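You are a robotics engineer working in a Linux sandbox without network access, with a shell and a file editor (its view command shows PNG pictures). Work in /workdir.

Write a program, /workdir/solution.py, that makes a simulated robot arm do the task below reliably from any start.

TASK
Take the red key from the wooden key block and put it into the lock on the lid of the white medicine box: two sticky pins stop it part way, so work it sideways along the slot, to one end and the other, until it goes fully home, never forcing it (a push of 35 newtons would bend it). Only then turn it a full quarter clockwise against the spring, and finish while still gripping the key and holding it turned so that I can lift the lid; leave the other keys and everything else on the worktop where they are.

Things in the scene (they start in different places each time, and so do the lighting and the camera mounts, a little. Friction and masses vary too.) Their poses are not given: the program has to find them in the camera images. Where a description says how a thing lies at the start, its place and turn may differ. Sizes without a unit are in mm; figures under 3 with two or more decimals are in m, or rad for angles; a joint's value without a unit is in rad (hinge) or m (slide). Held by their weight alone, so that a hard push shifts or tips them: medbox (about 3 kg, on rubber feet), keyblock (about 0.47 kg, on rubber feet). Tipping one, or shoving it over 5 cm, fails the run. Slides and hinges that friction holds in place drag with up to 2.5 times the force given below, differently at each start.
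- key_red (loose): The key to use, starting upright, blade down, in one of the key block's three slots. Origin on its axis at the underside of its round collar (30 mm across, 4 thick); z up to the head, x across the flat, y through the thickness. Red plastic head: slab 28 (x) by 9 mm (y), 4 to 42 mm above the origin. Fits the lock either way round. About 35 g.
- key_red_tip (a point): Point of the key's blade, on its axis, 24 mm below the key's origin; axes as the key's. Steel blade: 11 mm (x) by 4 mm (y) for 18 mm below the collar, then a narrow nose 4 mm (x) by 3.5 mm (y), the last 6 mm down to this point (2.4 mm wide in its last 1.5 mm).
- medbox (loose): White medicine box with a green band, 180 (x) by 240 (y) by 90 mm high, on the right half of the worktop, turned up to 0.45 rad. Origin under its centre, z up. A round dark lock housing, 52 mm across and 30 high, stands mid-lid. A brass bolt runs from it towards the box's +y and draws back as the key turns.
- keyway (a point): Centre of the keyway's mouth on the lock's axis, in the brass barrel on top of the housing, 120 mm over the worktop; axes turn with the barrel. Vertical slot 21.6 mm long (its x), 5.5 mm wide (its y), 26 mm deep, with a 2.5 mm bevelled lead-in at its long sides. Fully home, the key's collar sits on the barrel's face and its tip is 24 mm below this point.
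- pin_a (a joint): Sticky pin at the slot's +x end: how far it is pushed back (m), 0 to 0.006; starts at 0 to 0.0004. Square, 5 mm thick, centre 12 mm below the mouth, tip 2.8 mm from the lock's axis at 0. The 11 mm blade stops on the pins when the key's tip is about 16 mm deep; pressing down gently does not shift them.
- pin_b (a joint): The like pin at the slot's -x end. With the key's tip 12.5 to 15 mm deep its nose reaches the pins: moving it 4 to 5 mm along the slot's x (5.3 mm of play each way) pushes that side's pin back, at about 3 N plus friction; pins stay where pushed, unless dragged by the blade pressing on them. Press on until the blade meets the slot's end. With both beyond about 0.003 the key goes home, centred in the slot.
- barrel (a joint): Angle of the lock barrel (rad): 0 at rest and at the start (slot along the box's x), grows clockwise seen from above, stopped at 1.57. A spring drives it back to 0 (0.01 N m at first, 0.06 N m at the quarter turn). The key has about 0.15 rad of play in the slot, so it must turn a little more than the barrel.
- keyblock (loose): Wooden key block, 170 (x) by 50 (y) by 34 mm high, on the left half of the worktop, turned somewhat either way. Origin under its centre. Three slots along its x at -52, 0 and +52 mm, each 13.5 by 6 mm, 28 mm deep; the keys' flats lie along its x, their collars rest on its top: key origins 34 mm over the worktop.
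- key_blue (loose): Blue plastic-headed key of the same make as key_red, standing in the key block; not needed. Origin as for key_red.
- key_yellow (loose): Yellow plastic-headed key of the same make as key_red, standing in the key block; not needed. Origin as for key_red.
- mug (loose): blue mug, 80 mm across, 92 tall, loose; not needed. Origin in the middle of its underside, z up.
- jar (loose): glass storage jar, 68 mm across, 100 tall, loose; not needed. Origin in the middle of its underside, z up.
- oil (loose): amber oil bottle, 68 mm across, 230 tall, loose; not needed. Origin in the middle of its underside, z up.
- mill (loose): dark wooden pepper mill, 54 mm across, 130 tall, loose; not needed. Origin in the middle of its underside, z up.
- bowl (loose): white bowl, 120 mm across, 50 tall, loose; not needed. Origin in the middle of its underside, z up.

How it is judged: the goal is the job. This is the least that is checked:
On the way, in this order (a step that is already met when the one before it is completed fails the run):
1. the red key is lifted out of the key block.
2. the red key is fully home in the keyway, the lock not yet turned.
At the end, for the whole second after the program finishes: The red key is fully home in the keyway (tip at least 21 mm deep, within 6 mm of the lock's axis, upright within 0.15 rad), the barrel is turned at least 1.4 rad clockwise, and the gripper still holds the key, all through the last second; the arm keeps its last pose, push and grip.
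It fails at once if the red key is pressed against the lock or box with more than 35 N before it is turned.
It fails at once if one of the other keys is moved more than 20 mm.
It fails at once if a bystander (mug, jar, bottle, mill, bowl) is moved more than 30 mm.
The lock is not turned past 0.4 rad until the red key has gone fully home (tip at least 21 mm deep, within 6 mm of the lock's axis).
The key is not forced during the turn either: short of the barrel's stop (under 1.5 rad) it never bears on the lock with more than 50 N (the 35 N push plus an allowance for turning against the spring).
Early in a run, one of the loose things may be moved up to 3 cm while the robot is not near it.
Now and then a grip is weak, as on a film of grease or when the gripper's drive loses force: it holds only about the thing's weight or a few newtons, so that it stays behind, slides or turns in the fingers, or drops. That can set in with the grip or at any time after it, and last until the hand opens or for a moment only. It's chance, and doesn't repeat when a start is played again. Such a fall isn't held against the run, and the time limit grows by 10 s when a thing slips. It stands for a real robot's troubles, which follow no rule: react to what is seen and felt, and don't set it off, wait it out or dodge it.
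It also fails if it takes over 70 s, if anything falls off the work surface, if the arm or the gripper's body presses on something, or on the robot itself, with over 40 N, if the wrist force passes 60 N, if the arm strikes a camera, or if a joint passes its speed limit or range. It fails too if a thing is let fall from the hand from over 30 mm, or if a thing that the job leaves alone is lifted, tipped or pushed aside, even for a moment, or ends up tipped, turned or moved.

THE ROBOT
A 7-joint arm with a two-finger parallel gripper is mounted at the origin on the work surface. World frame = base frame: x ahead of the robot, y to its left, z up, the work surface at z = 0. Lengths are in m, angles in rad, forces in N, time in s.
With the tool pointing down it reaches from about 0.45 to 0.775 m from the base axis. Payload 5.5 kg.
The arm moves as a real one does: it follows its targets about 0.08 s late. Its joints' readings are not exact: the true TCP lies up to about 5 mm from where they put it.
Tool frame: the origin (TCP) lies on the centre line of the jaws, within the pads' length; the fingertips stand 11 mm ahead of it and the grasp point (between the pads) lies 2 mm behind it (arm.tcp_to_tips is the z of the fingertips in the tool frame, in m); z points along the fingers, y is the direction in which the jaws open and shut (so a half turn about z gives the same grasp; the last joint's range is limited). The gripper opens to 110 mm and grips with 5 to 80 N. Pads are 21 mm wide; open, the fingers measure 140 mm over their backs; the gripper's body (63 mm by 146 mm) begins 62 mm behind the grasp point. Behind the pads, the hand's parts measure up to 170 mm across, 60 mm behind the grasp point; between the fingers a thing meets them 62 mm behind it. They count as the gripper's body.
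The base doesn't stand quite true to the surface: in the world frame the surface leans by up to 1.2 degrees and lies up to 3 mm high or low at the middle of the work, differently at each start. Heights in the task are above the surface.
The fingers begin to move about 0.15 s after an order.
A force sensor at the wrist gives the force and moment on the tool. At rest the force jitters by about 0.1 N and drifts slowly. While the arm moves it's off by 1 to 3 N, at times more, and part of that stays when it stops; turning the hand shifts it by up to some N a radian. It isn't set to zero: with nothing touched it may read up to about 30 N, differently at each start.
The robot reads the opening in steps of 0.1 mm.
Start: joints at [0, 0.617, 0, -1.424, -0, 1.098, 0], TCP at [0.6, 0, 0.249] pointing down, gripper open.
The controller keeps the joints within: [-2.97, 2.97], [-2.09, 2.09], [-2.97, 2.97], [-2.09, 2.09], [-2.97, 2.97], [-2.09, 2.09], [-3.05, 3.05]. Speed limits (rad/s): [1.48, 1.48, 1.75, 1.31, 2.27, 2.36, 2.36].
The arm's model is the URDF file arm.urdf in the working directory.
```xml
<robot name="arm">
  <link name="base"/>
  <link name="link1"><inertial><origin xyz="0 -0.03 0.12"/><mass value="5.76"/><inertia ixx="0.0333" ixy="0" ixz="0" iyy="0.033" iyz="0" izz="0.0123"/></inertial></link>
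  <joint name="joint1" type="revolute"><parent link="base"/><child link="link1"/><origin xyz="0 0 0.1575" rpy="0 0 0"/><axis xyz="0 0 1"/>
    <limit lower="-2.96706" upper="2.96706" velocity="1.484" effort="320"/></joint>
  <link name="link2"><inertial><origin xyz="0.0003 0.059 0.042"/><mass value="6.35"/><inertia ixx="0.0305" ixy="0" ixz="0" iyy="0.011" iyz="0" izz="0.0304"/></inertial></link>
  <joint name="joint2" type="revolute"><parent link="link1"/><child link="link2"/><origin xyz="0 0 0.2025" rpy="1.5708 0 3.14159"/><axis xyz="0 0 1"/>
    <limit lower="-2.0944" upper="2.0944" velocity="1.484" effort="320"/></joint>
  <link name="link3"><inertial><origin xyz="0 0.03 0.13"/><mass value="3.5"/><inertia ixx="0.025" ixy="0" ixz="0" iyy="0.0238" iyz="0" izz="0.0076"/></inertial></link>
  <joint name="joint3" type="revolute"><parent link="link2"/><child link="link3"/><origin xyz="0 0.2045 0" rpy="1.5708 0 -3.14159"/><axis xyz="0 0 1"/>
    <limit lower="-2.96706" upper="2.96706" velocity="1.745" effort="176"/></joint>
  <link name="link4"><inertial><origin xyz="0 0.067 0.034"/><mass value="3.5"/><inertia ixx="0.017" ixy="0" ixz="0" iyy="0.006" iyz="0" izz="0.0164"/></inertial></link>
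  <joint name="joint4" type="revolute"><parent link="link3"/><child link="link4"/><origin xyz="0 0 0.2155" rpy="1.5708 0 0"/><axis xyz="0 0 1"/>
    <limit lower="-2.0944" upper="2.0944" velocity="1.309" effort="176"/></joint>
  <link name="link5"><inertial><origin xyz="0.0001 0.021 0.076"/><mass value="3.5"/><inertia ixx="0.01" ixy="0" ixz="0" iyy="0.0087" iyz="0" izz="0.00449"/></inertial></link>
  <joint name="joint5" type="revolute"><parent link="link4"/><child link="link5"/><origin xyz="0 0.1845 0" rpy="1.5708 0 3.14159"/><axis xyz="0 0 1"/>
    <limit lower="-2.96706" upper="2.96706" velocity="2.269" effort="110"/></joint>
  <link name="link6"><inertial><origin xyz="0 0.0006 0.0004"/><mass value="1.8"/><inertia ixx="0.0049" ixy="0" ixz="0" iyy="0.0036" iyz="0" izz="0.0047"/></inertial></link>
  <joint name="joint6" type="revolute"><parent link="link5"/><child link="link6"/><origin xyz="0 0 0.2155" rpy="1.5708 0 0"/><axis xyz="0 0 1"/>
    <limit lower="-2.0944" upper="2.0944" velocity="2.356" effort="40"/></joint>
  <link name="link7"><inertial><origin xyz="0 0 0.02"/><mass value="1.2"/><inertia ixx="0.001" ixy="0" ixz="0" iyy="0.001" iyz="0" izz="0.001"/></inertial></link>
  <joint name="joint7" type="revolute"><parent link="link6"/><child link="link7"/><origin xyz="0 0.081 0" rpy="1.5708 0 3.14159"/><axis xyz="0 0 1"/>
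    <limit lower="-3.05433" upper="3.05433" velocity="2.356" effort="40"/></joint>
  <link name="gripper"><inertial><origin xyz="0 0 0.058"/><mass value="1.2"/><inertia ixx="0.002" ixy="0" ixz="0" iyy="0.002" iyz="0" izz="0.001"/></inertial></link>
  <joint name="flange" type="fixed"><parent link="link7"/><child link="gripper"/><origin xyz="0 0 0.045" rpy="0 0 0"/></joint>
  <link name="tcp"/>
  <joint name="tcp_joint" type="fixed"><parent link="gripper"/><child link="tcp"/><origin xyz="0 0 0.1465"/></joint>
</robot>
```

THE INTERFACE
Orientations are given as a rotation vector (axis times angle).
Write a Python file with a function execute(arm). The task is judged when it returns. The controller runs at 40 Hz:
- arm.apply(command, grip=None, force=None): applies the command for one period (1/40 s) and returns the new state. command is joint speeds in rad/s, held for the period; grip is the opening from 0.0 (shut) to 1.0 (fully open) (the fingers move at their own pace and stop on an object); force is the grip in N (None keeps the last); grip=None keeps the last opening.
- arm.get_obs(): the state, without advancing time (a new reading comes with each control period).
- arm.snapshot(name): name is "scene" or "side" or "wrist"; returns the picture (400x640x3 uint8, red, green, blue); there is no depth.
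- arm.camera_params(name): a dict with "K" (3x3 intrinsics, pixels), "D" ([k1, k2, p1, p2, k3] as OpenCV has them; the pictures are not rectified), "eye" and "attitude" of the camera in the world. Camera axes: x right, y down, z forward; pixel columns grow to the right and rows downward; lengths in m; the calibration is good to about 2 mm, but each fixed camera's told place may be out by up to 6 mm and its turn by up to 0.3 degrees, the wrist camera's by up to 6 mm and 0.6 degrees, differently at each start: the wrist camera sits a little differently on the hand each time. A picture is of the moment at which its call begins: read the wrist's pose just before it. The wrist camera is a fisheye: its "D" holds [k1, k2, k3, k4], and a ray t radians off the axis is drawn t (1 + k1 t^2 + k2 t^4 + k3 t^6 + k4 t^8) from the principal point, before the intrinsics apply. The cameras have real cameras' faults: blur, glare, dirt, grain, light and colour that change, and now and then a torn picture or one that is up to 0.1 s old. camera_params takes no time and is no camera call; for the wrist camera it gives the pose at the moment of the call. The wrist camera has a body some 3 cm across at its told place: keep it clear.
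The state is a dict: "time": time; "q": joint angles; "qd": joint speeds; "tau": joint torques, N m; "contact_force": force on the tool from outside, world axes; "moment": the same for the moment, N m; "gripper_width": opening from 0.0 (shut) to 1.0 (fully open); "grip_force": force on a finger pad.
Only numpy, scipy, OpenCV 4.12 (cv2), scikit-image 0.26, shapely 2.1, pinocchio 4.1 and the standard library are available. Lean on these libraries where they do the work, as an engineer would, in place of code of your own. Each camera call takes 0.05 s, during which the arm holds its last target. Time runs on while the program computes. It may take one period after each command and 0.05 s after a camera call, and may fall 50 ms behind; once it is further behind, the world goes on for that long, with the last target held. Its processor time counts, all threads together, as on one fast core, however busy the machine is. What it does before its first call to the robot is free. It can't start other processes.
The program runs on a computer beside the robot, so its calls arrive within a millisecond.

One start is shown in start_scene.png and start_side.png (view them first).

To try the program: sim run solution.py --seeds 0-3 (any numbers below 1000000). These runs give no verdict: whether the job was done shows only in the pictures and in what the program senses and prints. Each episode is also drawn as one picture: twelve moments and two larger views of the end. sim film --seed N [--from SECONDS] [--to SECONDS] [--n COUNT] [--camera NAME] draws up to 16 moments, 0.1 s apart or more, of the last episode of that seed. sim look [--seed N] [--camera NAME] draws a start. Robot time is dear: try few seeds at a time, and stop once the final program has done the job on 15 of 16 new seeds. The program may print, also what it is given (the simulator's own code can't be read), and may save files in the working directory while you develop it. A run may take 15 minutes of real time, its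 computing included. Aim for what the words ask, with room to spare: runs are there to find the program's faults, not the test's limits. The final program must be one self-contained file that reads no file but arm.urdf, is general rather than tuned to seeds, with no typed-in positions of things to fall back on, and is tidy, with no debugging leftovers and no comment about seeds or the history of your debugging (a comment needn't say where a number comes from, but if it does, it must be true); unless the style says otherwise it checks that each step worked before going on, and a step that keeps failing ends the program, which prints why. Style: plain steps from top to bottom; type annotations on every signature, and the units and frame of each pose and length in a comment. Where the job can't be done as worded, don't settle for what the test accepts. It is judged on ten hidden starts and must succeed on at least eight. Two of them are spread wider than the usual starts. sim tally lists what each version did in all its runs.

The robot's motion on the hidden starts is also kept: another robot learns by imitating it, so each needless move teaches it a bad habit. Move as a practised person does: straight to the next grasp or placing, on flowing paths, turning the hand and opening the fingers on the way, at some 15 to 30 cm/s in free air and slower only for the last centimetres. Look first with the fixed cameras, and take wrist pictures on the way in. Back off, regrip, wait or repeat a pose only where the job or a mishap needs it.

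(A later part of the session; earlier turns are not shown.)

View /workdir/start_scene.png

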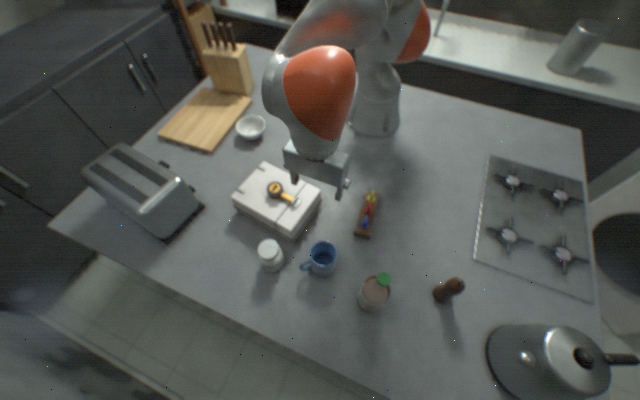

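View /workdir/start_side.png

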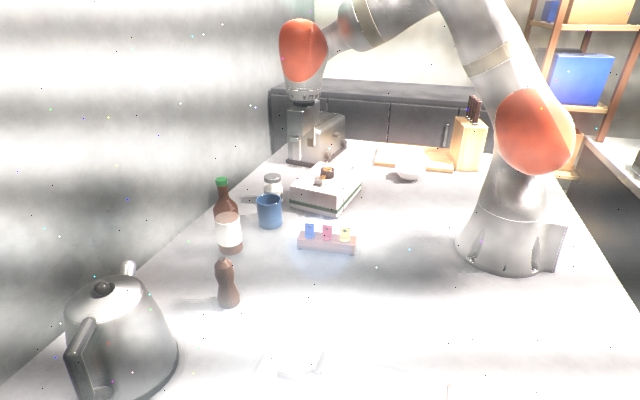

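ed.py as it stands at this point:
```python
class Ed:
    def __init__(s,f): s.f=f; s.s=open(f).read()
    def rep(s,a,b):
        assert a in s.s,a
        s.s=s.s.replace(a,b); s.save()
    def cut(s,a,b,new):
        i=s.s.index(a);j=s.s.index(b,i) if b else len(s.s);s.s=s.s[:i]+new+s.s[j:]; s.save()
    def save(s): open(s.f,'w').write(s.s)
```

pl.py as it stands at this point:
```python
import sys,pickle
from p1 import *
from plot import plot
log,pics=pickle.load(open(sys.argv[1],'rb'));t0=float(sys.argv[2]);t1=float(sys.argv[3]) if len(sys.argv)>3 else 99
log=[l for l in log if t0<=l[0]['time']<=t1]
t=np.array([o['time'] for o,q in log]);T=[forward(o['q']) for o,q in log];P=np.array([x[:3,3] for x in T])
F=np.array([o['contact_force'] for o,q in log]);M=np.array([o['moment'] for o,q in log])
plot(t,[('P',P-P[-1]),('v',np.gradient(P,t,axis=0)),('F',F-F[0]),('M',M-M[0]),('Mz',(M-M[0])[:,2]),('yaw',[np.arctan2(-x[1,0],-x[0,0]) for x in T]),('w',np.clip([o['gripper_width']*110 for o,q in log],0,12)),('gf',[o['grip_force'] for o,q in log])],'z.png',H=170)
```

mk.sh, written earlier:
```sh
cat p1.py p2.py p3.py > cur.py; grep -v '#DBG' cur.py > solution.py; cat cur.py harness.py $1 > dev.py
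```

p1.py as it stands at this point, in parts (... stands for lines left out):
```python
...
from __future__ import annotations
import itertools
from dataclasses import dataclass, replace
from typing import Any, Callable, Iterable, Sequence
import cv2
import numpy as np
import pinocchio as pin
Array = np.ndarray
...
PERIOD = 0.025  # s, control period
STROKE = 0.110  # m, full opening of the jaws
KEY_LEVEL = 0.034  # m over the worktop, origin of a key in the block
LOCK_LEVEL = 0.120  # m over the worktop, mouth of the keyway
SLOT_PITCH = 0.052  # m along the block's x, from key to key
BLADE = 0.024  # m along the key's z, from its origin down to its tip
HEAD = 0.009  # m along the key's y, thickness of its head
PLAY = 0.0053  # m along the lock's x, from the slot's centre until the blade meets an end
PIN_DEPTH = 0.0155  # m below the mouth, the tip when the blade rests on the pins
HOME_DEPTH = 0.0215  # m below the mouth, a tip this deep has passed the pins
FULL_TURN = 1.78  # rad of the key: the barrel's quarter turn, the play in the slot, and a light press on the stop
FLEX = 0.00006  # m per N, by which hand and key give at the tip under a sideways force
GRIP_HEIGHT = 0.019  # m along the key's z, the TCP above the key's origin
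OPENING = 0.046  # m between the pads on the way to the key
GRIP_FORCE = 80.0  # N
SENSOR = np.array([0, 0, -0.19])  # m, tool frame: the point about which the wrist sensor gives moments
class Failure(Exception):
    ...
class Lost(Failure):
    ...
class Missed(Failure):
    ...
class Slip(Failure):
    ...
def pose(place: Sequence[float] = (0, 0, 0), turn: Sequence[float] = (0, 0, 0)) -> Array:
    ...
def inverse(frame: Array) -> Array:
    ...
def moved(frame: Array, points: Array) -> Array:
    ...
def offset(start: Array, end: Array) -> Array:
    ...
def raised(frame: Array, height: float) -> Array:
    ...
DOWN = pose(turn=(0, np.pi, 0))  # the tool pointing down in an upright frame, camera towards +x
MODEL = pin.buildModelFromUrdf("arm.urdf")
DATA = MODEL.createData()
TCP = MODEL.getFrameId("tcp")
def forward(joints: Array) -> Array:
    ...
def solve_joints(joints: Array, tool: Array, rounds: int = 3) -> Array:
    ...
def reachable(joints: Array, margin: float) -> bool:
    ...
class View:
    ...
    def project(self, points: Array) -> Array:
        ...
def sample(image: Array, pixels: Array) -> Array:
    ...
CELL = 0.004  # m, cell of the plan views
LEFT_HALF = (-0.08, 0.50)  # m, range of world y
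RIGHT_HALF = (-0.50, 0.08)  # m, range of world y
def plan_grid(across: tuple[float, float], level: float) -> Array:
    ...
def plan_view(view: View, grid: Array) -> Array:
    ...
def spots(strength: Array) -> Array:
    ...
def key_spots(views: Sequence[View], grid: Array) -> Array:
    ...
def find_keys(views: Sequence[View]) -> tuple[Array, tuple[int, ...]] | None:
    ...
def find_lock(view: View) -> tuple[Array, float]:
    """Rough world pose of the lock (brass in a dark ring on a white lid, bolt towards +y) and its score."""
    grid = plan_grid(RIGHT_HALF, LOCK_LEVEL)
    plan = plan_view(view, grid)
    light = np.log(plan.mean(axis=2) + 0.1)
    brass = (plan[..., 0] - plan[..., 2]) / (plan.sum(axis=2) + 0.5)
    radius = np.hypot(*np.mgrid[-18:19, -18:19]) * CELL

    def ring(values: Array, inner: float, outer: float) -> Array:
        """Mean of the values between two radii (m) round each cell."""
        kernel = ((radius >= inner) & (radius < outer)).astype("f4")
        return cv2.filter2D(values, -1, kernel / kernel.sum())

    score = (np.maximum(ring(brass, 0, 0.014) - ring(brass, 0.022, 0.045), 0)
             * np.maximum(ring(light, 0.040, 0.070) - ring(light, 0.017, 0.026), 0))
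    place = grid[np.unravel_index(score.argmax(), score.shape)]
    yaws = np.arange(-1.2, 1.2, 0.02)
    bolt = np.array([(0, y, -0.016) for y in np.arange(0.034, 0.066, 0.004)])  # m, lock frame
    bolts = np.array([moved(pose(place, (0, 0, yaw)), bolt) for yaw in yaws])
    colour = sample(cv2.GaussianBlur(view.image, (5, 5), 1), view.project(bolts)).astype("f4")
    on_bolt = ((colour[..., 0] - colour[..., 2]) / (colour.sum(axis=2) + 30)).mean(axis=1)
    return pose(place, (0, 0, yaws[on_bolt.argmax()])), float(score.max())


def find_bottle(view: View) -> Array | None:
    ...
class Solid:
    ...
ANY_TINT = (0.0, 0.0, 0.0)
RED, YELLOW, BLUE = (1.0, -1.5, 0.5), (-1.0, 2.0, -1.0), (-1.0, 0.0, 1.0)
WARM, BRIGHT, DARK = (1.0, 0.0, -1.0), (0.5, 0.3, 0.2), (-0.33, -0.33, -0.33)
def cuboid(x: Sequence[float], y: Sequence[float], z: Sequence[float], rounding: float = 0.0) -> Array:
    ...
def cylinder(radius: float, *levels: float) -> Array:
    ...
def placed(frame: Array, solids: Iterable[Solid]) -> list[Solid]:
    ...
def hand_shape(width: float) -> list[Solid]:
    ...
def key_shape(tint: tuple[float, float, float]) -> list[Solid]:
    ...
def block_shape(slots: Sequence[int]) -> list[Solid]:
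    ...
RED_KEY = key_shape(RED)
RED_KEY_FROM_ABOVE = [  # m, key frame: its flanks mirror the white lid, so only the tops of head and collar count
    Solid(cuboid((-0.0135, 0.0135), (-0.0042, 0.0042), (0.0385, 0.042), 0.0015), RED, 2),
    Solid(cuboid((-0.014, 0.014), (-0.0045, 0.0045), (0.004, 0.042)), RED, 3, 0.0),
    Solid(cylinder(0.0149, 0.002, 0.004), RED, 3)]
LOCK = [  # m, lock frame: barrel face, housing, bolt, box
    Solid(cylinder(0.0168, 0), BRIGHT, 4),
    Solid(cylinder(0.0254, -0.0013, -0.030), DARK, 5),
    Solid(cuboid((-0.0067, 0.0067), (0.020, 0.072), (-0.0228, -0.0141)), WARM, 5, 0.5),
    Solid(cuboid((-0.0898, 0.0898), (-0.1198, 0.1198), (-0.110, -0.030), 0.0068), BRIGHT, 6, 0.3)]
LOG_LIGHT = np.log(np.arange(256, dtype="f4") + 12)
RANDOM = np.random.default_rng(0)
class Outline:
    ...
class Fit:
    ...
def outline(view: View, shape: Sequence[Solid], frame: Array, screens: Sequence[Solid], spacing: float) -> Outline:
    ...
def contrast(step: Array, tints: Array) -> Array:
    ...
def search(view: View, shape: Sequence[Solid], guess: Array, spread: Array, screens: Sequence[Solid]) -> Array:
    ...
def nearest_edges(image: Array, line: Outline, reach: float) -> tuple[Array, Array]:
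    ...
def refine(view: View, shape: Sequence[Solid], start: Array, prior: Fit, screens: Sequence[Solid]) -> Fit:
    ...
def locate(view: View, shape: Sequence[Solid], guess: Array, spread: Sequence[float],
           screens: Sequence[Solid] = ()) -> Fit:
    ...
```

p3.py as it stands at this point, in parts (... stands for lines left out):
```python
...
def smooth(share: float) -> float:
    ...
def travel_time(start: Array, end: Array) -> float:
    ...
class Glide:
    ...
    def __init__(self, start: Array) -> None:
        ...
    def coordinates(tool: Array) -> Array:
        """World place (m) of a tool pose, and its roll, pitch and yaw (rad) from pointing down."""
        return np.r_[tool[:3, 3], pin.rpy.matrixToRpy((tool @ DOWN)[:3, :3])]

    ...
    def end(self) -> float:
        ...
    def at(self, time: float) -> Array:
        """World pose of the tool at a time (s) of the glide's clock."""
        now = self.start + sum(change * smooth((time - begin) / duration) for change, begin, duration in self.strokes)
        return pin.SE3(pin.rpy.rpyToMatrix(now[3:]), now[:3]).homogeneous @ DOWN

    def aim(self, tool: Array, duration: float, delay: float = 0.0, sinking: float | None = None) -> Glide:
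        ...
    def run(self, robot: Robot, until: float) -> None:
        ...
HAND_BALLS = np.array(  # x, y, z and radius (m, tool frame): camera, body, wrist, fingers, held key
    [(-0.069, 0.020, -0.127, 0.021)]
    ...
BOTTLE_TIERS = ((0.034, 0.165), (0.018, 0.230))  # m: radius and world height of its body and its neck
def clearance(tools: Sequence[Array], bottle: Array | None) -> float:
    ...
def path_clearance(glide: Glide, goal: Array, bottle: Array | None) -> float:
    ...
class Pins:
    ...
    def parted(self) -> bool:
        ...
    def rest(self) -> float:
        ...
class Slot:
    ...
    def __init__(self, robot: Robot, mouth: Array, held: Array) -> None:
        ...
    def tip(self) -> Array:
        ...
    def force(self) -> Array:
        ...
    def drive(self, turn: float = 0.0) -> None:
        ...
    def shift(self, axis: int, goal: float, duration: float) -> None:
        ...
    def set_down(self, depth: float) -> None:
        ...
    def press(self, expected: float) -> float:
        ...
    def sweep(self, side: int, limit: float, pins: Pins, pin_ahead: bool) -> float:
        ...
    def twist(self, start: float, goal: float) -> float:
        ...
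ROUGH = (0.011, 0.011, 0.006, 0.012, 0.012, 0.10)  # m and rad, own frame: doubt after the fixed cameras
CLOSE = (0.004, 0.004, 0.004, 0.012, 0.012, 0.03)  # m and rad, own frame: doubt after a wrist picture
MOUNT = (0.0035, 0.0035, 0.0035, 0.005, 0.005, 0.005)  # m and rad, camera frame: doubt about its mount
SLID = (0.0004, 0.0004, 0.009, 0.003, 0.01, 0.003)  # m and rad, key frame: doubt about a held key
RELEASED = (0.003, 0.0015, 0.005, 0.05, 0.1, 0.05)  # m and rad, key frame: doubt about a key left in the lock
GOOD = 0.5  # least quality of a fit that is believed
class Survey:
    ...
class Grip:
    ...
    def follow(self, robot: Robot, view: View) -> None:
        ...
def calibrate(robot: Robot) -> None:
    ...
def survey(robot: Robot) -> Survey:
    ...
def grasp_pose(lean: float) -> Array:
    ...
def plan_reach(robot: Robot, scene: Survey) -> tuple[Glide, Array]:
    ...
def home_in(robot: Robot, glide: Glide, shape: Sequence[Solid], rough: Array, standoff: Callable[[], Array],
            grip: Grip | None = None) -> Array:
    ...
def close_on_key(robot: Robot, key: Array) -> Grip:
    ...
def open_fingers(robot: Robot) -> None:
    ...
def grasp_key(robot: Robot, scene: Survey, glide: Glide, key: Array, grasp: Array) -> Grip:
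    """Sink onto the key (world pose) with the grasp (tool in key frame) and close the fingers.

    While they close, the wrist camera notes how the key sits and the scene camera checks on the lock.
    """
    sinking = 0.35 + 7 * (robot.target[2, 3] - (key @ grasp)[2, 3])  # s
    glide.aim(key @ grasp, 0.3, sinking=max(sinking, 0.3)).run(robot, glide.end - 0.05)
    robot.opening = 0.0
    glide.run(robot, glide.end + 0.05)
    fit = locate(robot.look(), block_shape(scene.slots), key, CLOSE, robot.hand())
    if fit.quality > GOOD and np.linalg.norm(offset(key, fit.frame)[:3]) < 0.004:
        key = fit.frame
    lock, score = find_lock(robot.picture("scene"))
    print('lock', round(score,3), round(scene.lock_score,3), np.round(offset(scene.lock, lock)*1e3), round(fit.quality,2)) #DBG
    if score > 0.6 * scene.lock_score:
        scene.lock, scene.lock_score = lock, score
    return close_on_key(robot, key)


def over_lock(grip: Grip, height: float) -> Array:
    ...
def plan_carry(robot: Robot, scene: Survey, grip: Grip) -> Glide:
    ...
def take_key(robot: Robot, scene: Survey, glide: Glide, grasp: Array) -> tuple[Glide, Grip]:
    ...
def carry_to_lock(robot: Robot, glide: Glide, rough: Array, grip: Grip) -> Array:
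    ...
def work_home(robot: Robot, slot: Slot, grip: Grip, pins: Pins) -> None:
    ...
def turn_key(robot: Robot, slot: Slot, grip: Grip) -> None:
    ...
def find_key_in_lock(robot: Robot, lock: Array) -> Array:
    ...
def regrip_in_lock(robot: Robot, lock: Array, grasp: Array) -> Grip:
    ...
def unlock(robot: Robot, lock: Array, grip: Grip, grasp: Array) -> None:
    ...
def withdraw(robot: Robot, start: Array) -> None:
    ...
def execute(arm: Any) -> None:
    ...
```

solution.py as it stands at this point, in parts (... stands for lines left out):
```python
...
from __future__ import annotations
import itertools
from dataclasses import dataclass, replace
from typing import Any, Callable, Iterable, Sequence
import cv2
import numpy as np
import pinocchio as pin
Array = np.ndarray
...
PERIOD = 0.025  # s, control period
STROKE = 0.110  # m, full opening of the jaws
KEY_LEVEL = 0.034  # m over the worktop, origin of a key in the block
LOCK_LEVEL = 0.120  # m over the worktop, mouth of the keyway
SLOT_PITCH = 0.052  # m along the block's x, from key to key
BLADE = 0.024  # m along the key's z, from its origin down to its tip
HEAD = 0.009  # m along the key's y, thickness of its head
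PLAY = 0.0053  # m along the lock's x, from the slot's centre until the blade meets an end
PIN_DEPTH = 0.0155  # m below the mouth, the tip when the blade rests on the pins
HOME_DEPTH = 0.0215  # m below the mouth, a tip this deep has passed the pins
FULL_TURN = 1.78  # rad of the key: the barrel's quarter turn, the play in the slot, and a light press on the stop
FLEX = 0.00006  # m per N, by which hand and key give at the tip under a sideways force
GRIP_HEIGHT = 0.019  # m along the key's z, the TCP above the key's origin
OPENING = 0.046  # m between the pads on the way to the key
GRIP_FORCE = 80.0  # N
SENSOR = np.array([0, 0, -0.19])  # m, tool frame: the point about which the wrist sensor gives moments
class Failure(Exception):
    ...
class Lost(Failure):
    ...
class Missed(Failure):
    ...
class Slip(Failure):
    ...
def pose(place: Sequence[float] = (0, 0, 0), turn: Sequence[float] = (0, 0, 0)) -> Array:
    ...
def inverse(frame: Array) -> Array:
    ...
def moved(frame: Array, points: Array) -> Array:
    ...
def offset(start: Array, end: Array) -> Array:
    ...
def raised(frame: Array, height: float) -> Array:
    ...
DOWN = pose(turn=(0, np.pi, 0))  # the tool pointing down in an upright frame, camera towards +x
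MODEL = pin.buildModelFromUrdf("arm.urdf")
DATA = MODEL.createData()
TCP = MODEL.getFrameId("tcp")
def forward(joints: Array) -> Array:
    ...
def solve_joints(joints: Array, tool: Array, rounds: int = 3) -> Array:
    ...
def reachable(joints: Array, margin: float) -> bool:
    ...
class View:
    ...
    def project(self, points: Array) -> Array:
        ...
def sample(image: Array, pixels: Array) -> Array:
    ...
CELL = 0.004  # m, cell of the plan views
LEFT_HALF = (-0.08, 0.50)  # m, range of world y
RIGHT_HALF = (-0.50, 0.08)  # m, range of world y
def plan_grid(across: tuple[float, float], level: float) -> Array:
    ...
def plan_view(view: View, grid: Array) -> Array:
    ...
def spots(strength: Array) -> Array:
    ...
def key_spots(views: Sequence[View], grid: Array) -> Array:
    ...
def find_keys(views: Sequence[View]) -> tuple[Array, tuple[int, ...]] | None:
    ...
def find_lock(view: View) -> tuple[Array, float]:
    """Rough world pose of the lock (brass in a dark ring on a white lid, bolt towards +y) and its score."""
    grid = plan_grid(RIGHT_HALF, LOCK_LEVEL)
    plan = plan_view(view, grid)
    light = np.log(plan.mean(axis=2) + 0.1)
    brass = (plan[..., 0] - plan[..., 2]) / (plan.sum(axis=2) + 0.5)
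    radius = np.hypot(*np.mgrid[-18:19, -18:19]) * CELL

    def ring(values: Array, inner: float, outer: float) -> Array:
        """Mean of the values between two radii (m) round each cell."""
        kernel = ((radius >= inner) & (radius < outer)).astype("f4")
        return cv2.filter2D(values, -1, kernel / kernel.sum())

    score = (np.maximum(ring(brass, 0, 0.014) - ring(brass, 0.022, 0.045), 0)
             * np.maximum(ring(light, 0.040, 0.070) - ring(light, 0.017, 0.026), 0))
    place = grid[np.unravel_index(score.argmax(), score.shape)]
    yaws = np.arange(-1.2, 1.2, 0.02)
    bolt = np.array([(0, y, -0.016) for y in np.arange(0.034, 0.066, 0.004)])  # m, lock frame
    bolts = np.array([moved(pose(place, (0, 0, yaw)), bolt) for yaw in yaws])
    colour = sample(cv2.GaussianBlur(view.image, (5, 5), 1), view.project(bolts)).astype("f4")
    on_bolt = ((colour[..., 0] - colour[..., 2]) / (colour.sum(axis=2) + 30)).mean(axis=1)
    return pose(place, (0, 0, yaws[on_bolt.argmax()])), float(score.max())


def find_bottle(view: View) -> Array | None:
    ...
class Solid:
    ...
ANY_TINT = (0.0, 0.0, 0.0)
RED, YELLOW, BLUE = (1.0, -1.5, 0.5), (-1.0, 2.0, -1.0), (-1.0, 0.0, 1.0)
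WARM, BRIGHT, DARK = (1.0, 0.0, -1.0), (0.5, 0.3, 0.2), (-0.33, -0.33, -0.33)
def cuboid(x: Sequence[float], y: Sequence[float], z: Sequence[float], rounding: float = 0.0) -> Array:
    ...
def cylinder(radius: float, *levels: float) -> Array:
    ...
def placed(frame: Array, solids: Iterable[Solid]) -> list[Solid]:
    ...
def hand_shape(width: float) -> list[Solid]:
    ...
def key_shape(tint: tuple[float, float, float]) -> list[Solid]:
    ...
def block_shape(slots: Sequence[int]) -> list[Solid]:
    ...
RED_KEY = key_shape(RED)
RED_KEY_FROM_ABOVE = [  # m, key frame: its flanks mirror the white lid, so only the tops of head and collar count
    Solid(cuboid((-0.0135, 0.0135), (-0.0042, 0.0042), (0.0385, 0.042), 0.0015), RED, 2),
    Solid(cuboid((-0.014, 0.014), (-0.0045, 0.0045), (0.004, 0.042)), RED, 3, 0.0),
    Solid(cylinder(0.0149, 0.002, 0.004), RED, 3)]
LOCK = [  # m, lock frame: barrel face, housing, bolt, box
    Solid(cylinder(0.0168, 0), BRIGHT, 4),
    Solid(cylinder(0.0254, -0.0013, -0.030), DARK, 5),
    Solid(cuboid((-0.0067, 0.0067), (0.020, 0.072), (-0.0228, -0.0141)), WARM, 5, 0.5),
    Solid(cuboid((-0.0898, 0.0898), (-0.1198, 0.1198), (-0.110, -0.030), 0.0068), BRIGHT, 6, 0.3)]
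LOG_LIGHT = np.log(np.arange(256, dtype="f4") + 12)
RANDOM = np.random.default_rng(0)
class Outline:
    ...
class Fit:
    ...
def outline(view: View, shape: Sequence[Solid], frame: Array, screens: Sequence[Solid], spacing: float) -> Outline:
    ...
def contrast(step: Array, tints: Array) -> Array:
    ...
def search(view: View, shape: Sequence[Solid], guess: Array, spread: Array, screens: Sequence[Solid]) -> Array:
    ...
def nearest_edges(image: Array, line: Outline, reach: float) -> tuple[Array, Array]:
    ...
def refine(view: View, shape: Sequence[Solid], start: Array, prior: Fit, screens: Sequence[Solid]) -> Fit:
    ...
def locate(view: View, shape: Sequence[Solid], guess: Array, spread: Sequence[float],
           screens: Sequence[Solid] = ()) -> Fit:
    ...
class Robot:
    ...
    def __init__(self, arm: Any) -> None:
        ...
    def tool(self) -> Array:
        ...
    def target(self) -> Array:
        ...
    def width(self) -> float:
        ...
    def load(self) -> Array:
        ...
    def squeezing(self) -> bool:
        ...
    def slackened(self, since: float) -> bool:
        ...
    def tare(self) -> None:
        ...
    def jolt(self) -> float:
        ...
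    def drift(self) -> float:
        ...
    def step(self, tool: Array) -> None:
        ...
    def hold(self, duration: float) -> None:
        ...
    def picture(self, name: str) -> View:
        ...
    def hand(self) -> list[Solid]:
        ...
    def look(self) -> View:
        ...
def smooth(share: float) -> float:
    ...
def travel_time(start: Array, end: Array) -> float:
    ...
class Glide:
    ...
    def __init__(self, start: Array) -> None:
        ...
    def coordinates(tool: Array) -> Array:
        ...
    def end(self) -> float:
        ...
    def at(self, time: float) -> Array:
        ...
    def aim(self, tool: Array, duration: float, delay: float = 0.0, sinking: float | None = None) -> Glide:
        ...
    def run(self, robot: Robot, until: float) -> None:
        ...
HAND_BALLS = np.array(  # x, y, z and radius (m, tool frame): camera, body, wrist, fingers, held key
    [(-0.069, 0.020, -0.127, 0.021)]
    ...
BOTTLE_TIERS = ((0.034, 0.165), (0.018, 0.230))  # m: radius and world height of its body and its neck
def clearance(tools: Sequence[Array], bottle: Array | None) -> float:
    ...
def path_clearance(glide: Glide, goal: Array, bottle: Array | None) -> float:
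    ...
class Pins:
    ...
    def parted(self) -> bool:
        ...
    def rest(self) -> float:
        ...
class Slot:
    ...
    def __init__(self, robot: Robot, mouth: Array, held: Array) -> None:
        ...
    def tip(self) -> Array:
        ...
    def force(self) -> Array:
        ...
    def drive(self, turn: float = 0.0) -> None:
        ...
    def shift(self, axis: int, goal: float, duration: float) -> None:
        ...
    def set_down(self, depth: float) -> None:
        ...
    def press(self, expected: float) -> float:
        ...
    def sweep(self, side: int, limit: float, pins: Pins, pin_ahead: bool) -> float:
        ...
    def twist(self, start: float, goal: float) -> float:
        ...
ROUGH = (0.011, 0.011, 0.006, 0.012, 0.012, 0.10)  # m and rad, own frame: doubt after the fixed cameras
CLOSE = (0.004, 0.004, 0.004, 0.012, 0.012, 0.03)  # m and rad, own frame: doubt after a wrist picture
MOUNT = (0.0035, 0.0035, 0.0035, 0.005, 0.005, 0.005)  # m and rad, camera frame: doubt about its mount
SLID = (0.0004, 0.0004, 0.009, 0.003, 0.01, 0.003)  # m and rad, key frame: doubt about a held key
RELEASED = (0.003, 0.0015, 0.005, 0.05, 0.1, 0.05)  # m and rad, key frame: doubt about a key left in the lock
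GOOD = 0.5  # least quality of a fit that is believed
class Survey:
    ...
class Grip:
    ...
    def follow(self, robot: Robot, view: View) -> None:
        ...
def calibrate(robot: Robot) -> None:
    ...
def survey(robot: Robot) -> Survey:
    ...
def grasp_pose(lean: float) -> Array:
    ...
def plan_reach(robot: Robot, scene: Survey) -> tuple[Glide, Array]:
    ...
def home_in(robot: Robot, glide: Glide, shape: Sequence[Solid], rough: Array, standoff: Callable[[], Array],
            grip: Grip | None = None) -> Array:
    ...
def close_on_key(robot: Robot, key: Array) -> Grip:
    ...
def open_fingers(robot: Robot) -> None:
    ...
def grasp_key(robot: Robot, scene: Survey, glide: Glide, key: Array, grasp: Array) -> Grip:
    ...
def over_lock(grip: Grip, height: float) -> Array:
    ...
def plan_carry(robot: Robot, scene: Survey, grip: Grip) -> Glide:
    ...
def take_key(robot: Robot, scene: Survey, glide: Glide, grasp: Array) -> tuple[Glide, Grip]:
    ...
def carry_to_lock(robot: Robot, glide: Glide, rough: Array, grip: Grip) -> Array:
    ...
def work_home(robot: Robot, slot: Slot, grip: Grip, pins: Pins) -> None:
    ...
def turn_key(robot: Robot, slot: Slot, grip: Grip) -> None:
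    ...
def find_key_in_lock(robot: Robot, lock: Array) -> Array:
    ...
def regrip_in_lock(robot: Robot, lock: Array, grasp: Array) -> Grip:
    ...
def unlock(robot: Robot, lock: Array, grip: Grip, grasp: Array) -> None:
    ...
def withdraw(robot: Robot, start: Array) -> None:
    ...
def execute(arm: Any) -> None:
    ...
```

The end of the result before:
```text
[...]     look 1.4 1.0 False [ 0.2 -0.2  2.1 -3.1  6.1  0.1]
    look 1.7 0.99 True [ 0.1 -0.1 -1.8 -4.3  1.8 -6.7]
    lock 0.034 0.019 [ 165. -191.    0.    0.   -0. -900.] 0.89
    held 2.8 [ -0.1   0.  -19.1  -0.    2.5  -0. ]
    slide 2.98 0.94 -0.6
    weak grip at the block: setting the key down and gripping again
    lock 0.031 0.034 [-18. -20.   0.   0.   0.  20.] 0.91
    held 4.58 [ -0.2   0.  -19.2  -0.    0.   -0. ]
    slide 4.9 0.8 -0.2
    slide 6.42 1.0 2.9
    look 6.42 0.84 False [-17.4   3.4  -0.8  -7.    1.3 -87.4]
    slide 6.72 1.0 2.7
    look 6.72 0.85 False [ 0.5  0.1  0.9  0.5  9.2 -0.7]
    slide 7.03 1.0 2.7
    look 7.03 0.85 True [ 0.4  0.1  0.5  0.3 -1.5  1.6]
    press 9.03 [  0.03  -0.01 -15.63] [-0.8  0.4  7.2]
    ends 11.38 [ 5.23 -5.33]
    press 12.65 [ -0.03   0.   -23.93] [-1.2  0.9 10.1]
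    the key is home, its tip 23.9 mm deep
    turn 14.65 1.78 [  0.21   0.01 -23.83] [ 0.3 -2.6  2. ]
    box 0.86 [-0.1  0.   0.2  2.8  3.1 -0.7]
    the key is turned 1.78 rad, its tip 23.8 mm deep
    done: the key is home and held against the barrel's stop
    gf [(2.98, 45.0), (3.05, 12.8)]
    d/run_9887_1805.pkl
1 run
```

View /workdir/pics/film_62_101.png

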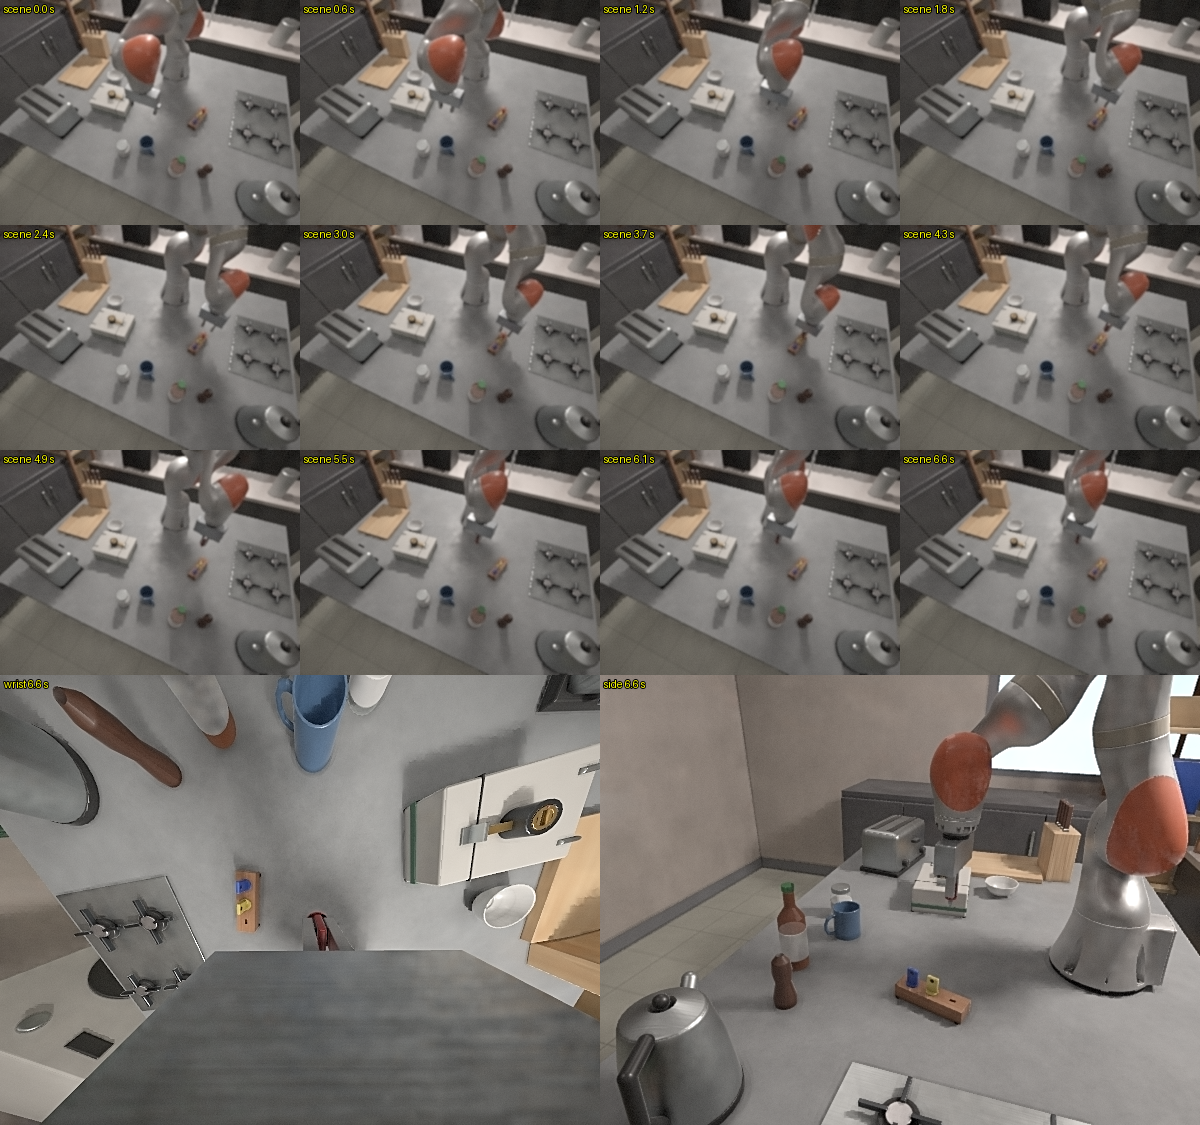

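```bash
cd /workdir; cat > t12.py <<'E'
import cur,pickle,glob,inspect
from cur import *
src=inspect.getsource(find_lock).replace("    place = grid","    SC.append((score,grid))\n    place = grid");cur.SC=[];exec(src,cur.__dict__)
def V(p): return View(p[3],p[2]['K'],p[2]['D'],pose(p[2]['eye'],p[2]['attitude']),False)
ims=[]
for f in sorted(glob.glob('d/run_*')):
    pics=pickle.load(open(f,'rb'))[1];o=[]
    for p in [p for p in pics if p[0]=='scene'][:2]:
        L,s=cur.find_lock(V(p));S,G=cur.SC[-1];S=S*(np.linalg.norm(G[...,:2]-L[:2,3],axis=2)>.09)
        o.append('%.3f %s next %.3f %s'%(s,np.round(L[:2,3],2),S.max(),np.round(G[np.unravel_index(S.argmax(),S.shape)][:2],2)))
        if f[6:10] in('9887','9770','1003'): ims.append(cv2.resize(p[3][100:280,170:400,::-1],None,fx=2.5,fy=2.5))
    print(f[6:15],*o,sep=' | ')
cv2.imwrite('z.png',np.vstack([np.hstack(ims[0::2]),np.hstack(ims[1::2])]))
E
python3 t12.py
```

View /workdir/z.png

```text
10021_166 | 0.039 [ 0.53 -0.15] next 0.019 [ 0.28 -0.09] | 0.049 [ 0.55 -0.15] next 0.023 [0.67 0.08]
10031_167 | 0.044 [ 0.56 -0.24] next 0.008 [ 0.28 -0.08] | 0.043 [ 0.56 -0.24] next 0.006 [ 0.52 -0.46]
9495_1355 | 0.076 [ 0.57 -0.11] next 0.013 [ 0.28 -0.16] | 0.083 [ 0.56 -0.12] next 0.011 [ 0.52 -0.44]
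9634_1565 | 0.034 [ 0.54 -0.09] next 0.018 [ 0.33 -0.08] | 0.036 [ 0.54 -0.11] next 0.006 [ 0.51 -0.45]
9646_1519 | 0.081 [ 0.58 -0.1 ] next 0.023 [ 0.28 -0.19] | 0.086 [ 0.6 -0.1] next 0.007 [ 0.52 -0.44]
9697_1393 | 0.114 [ 0.59 -0.12] next 0.018 [ 0.28 -0.18] | 0.123 [ 0.59 -0.12] next 0.007 [0.6  0.03]
9741_1626 | 0.033 [ 0.52 -0.19] next 0.023 [ 0.28 -0.18] | 0.055 [ 0.53 -0.16] next 0.009 [ 0.51 -0.46]
9770_1574 | 0.039 [ 0.55 -0.3 ] next 0.012 [ 0.52 -0.45] | 0.026 [ 0.55 -0.3 ] next 0.007 [ 0.52 -0.45]
9778_1646 | 0.096 [ 0.62 -0.22] next 0.018 [ 0.28 -0.16] | 0.067 [ 0.62 -0.22] next 0.008 [ 0.52 -0.44]
9782_1940 | 0.056 [ 0.5  -0.27] next 0.022 [ 0.28 -0.23] | 0.057 [ 0.48 -0.26] next 0.010 [ 0.52 -0.44]
9794_1604 | 0.098 [ 0.47 -0.27] next 0.020 [ 0.28 -0.17] | 0.095 [ 0.48 -0.26] next 0.009 [ 0.42 -0.35]
9795_1456 | 0.099 [ 0.64 -0.1 ] next 0.029 [ 0.28 -0.1 ] | 0.088 [ 0.66 -0.11] next 0.005 [ 0.42 -0.45]
9818_1791 | 0.110 [ 0.65 -0.22] next 0.035 [ 0.28 -0.12] | 0.104 [ 0.67 -0.21] next 0.031 [0.31 0.08]
9887_1805 | 0.019 [ 0.28 -0.2 ] next 0.017 [ 0.51 -0.11] | 0.034 [ 0.52 -0.12] next 0.009 [ 0.52 -0.44]
9892_1849 | 0.093 [ 0.56 -0.24] next 0.023 [ 0.28 -0.13] | 0.093 [ 0.56 -0.24] next 0.017 [0.53 0.08]
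```

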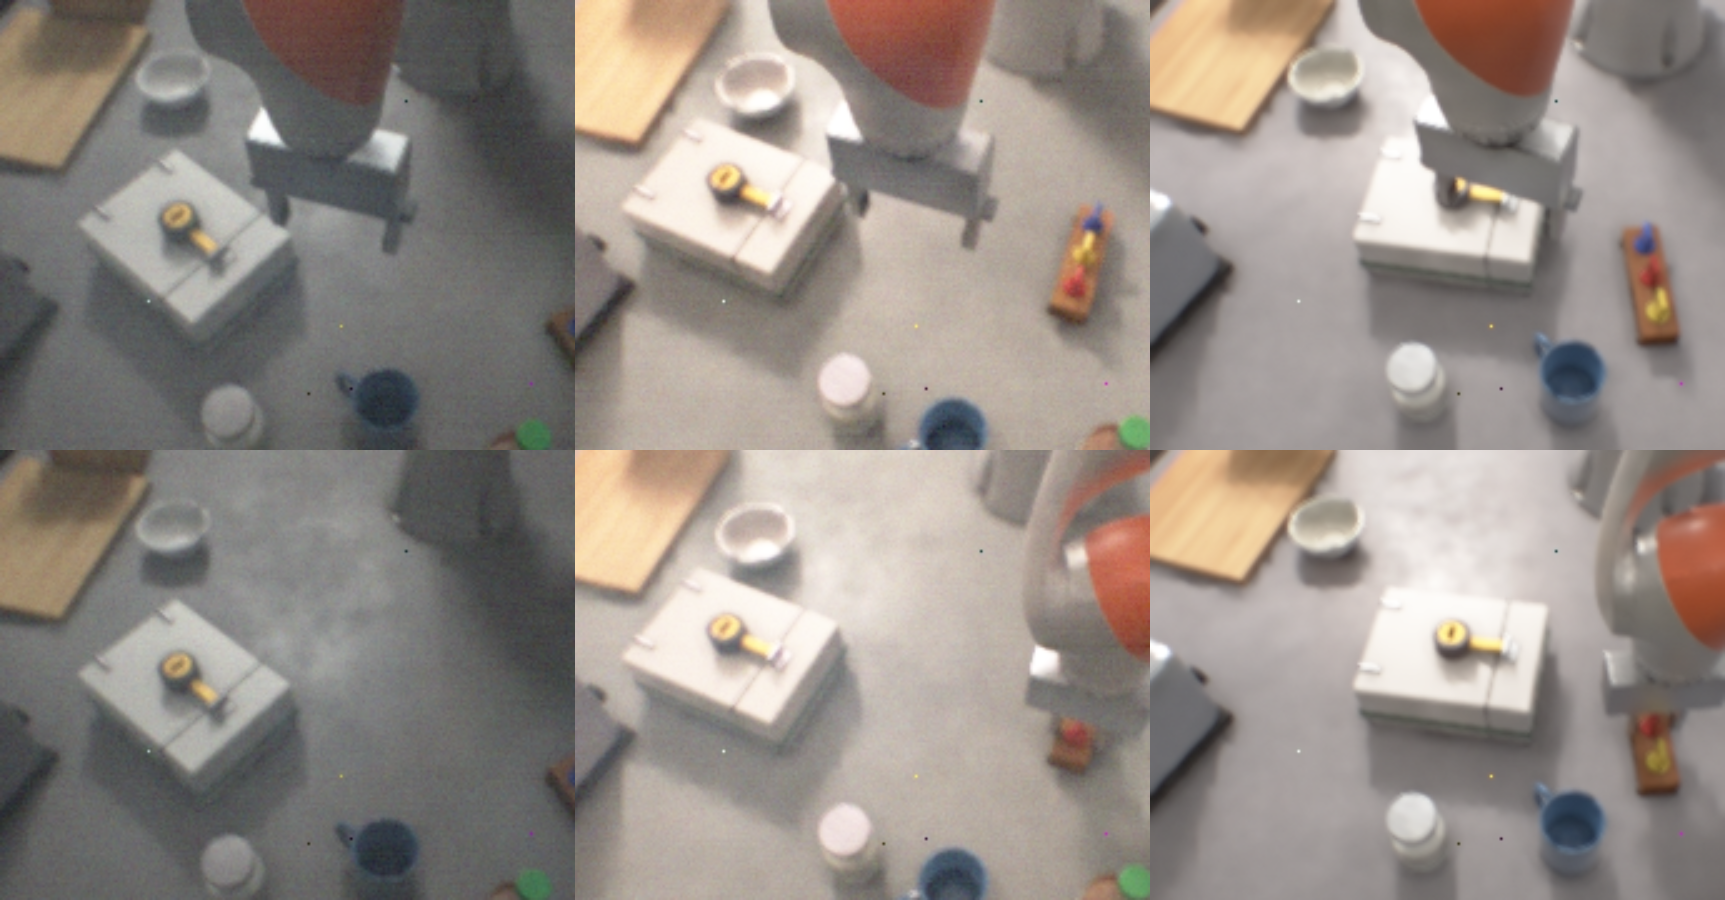

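```bash
cd /workdir; python3 - <<'E'
from ed import Ed
e=Ed('p1.py')
e.rep('''    place = grid[np.unravel_index(score.argmax(), score.shape)]
''','''    score = np.pad(score[12:-12, 12:-12], 12)  # the rings run off the plan near its rim
    place = grid[np.unravel_index(score.argmax(), score.shape)]  # m, world frame
''')
e=Ed('p3.py')
e.rep("    if score > 0.6 * scene.lock_score:","    if score > scene.lock_score or np.linalg.norm(offset(scene.lock, lock)[:2]) < 0.05:")
e.rep('''        """World place (m) of a tool pose, and its roll, pitch and yaw (rad) from pointing down."""
        return np.r_[tool[:3, 3], pin''','''        """Radius (m), bearing (rad) and height (m) of a world tool pose, and its roll, pitch, yaw from DOWN (rad).

        In these a sideways move swings round the base, and so keeps the elbow off its limit.
        """
        x, y, z = tool[:3, 3]
        return np.r_[np.hypot(x, y), np.arctan2(y, x), z, pin''')
e.rep('''        return pin.SE3(pin.rpy.rpyToMatrix(now[3:]), now[:3]).homogeneous @ DOWN''','''        place = np.array([now[0] * np.cos(now[1]), now[0] * np.sin(now[1]), now[2]])  # m, world frame
        return pin.SE3(pin.rpy.rpyToMatrix(now[3:]), place).homogeneous @ DOWN''')
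E
sh mk.sh; sed -i 's/SC.append((score,grid))\\n/SC.append((score,grid))\\n/' t12.py; python3 t12.py; sim run dev.py --seeds 101 | grep -v drawn; python3 pl.py d/run_9782_1940.pkl 0
```

View /workdir/z.png

```text
10021_166 | 0.039 [ 0.53 -0.15] next 0.011 [ 0.53 -0.45] | 0.049 [ 0.55 -0.15] next 0.014 [0.53 0.02]
10031_167 | 0.044 [ 0.56 -0.24] next 0.005 [ 0.52 -0.45] | 0.043 [ 0.56 -0.24] next 0.006 [ 0.52 -0.45]
9495_1355 | 0.076 [ 0.57 -0.11] next 0.012 [ 0.52 -0.44] | 0.083 [ 0.56 -0.12] next 0.011 [ 0.52 -0.44]
9634_1565 | 0.034 [ 0.54 -0.09] next 0.018 [ 0.33 -0.08] | 0.036 [ 0.54 -0.11] next 0.006 [ 0.51 -0.45]
9646_1519 | 0.081 [ 0.58 -0.1 ] next 0.011 [ 0.33 -0.08] | 0.086 [ 0.6 -0.1] next 0.007 [ 0.52 -0.44]
9697_1393 | 0.114 [ 0.59 -0.12] next 0.015 [ 0.33 -0.07] | 0.123 [ 0.59 -0.12] next 0.007 [ 0.76 -0.33]
9741_1626 | 0.033 [ 0.52 -0.19] next 0.009 [ 0.51 -0.45] | 0.055 [ 0.53 -0.16] next 0.008 [ 0.51 -0.45]
9770_1574 | 0.039 [ 0.55 -0.3 ] next 0.012 [ 0.52 -0.45] | 0.026 [ 0.55 -0.3 ] next 0.007 [ 0.52 -0.45]
9778_1646 | 0.096 [ 0.62 -0.22] next 0.011 [ 0.52 -0.44] | 0.067 [ 0.62 -0.22] next 0.008 [ 0.52 -0.44]
9782_1940 | 0.056 [ 0.5  -0.27] next 0.015 [ 0.33 -0.1 ] | 0.057 [ 0.48 -0.26] next 0.010 [ 0.52 -0.44]
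9794_1604 | 0.098 [ 0.47 -0.27] next 0.009 [ 0.53 -0.43] | 0.095 [ 0.48 -0.26] next 0.009 [ 0.42 -0.35]
9795_1456 | 0.099 [ 0.64 -0.1 ] next 0.005 [ 0.42 -0.45] | 0.088 [ 0.66 -0.11] next 0.005 [ 0.42 -0.45]
9818_1791 | 0.110 [ 0.65 -0.22] next 0.009 [ 0.75 -0.31] | 0.104 [ 0.67 -0.21] next 0.009 [ 0.74 -0.31]
9887_1805 | 0.017 [ 0.51 -0.11] next 0.009 [ 0.52 -0.45] | 0.034 [ 0.52 -0.12] next 0.009 [ 0.52 -0.44]
9892_1849 | 0.093 [ 0.56 -0.24] next 0.007 [ 0.52 -0.45] | 0.093 [ 0.56 -0.24] next 0.007 [ 0.52 -0.45]
seed 101: ran (16.57 s)
  peaks (forces smoothed over 0.04 s; joint_speed as a share of its limit): {'wrist_N': 9.56, 'joint_speed': 0.75}
  printed:
    plan 1 [0.02]
    look 1.95 0.97 False [ -2.6  -3.1  -9.5  -0.7 -16.6   2.2]
    look 2.25 1.0 False [ 0.5  0.1  1.2  0.8 -2.6 -2.9]
    look 2.55 1.0 True [ 0.2  0.1  0.5 -4.3  2.5 -0.3]
    lock 0.057 0.056 [-24.   6.   0.   0.   0.  20.] 0.96
    held 3.67 [  0.1   0.  -19.4   0.   -7.   -0. ]
    slide 4.0 0.89 1.1
    slide 6.7 0.94 1.9
    look 6.7 0.93 False [-10.9  -3.6  -1.9 -10.3 -12.7 -15.6]
    slide 7.0 0.81 2.9
    look 7.0 0.85 False [ 0.2 -0.   0.1  1.6 -1.5 -2.8]
    slide 7.3 0.76 2.3
    look 7.3 0.85 True [ 0.2 -0.   0.4  1.1 -3.   4. ]
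    press 9.38 [  0.03  -0.03 -16.01] [-0.6  0.5  6.7]
    ends 11.9 [ 5.5  -5.01]
    press 13.22 [  0.27  -0.01 -24.3 ] [-0.9  0.8  9.1]
    the key is home, its tip 24.3 mm deep
    turn 15.22 1.78 [  0.36  -0.09 -24.18] [-1.3 -1.5  1.5]
    box 0.87 [ 0.1  0.1  0.   5.4  3.6 -2. ]
    the key is turned 1.78 rad, its tip 24.2 mm deep
    done: the key is home and held against the barrel's stop
    gf []
    d/run_9782_1940.pkl
1 run
```

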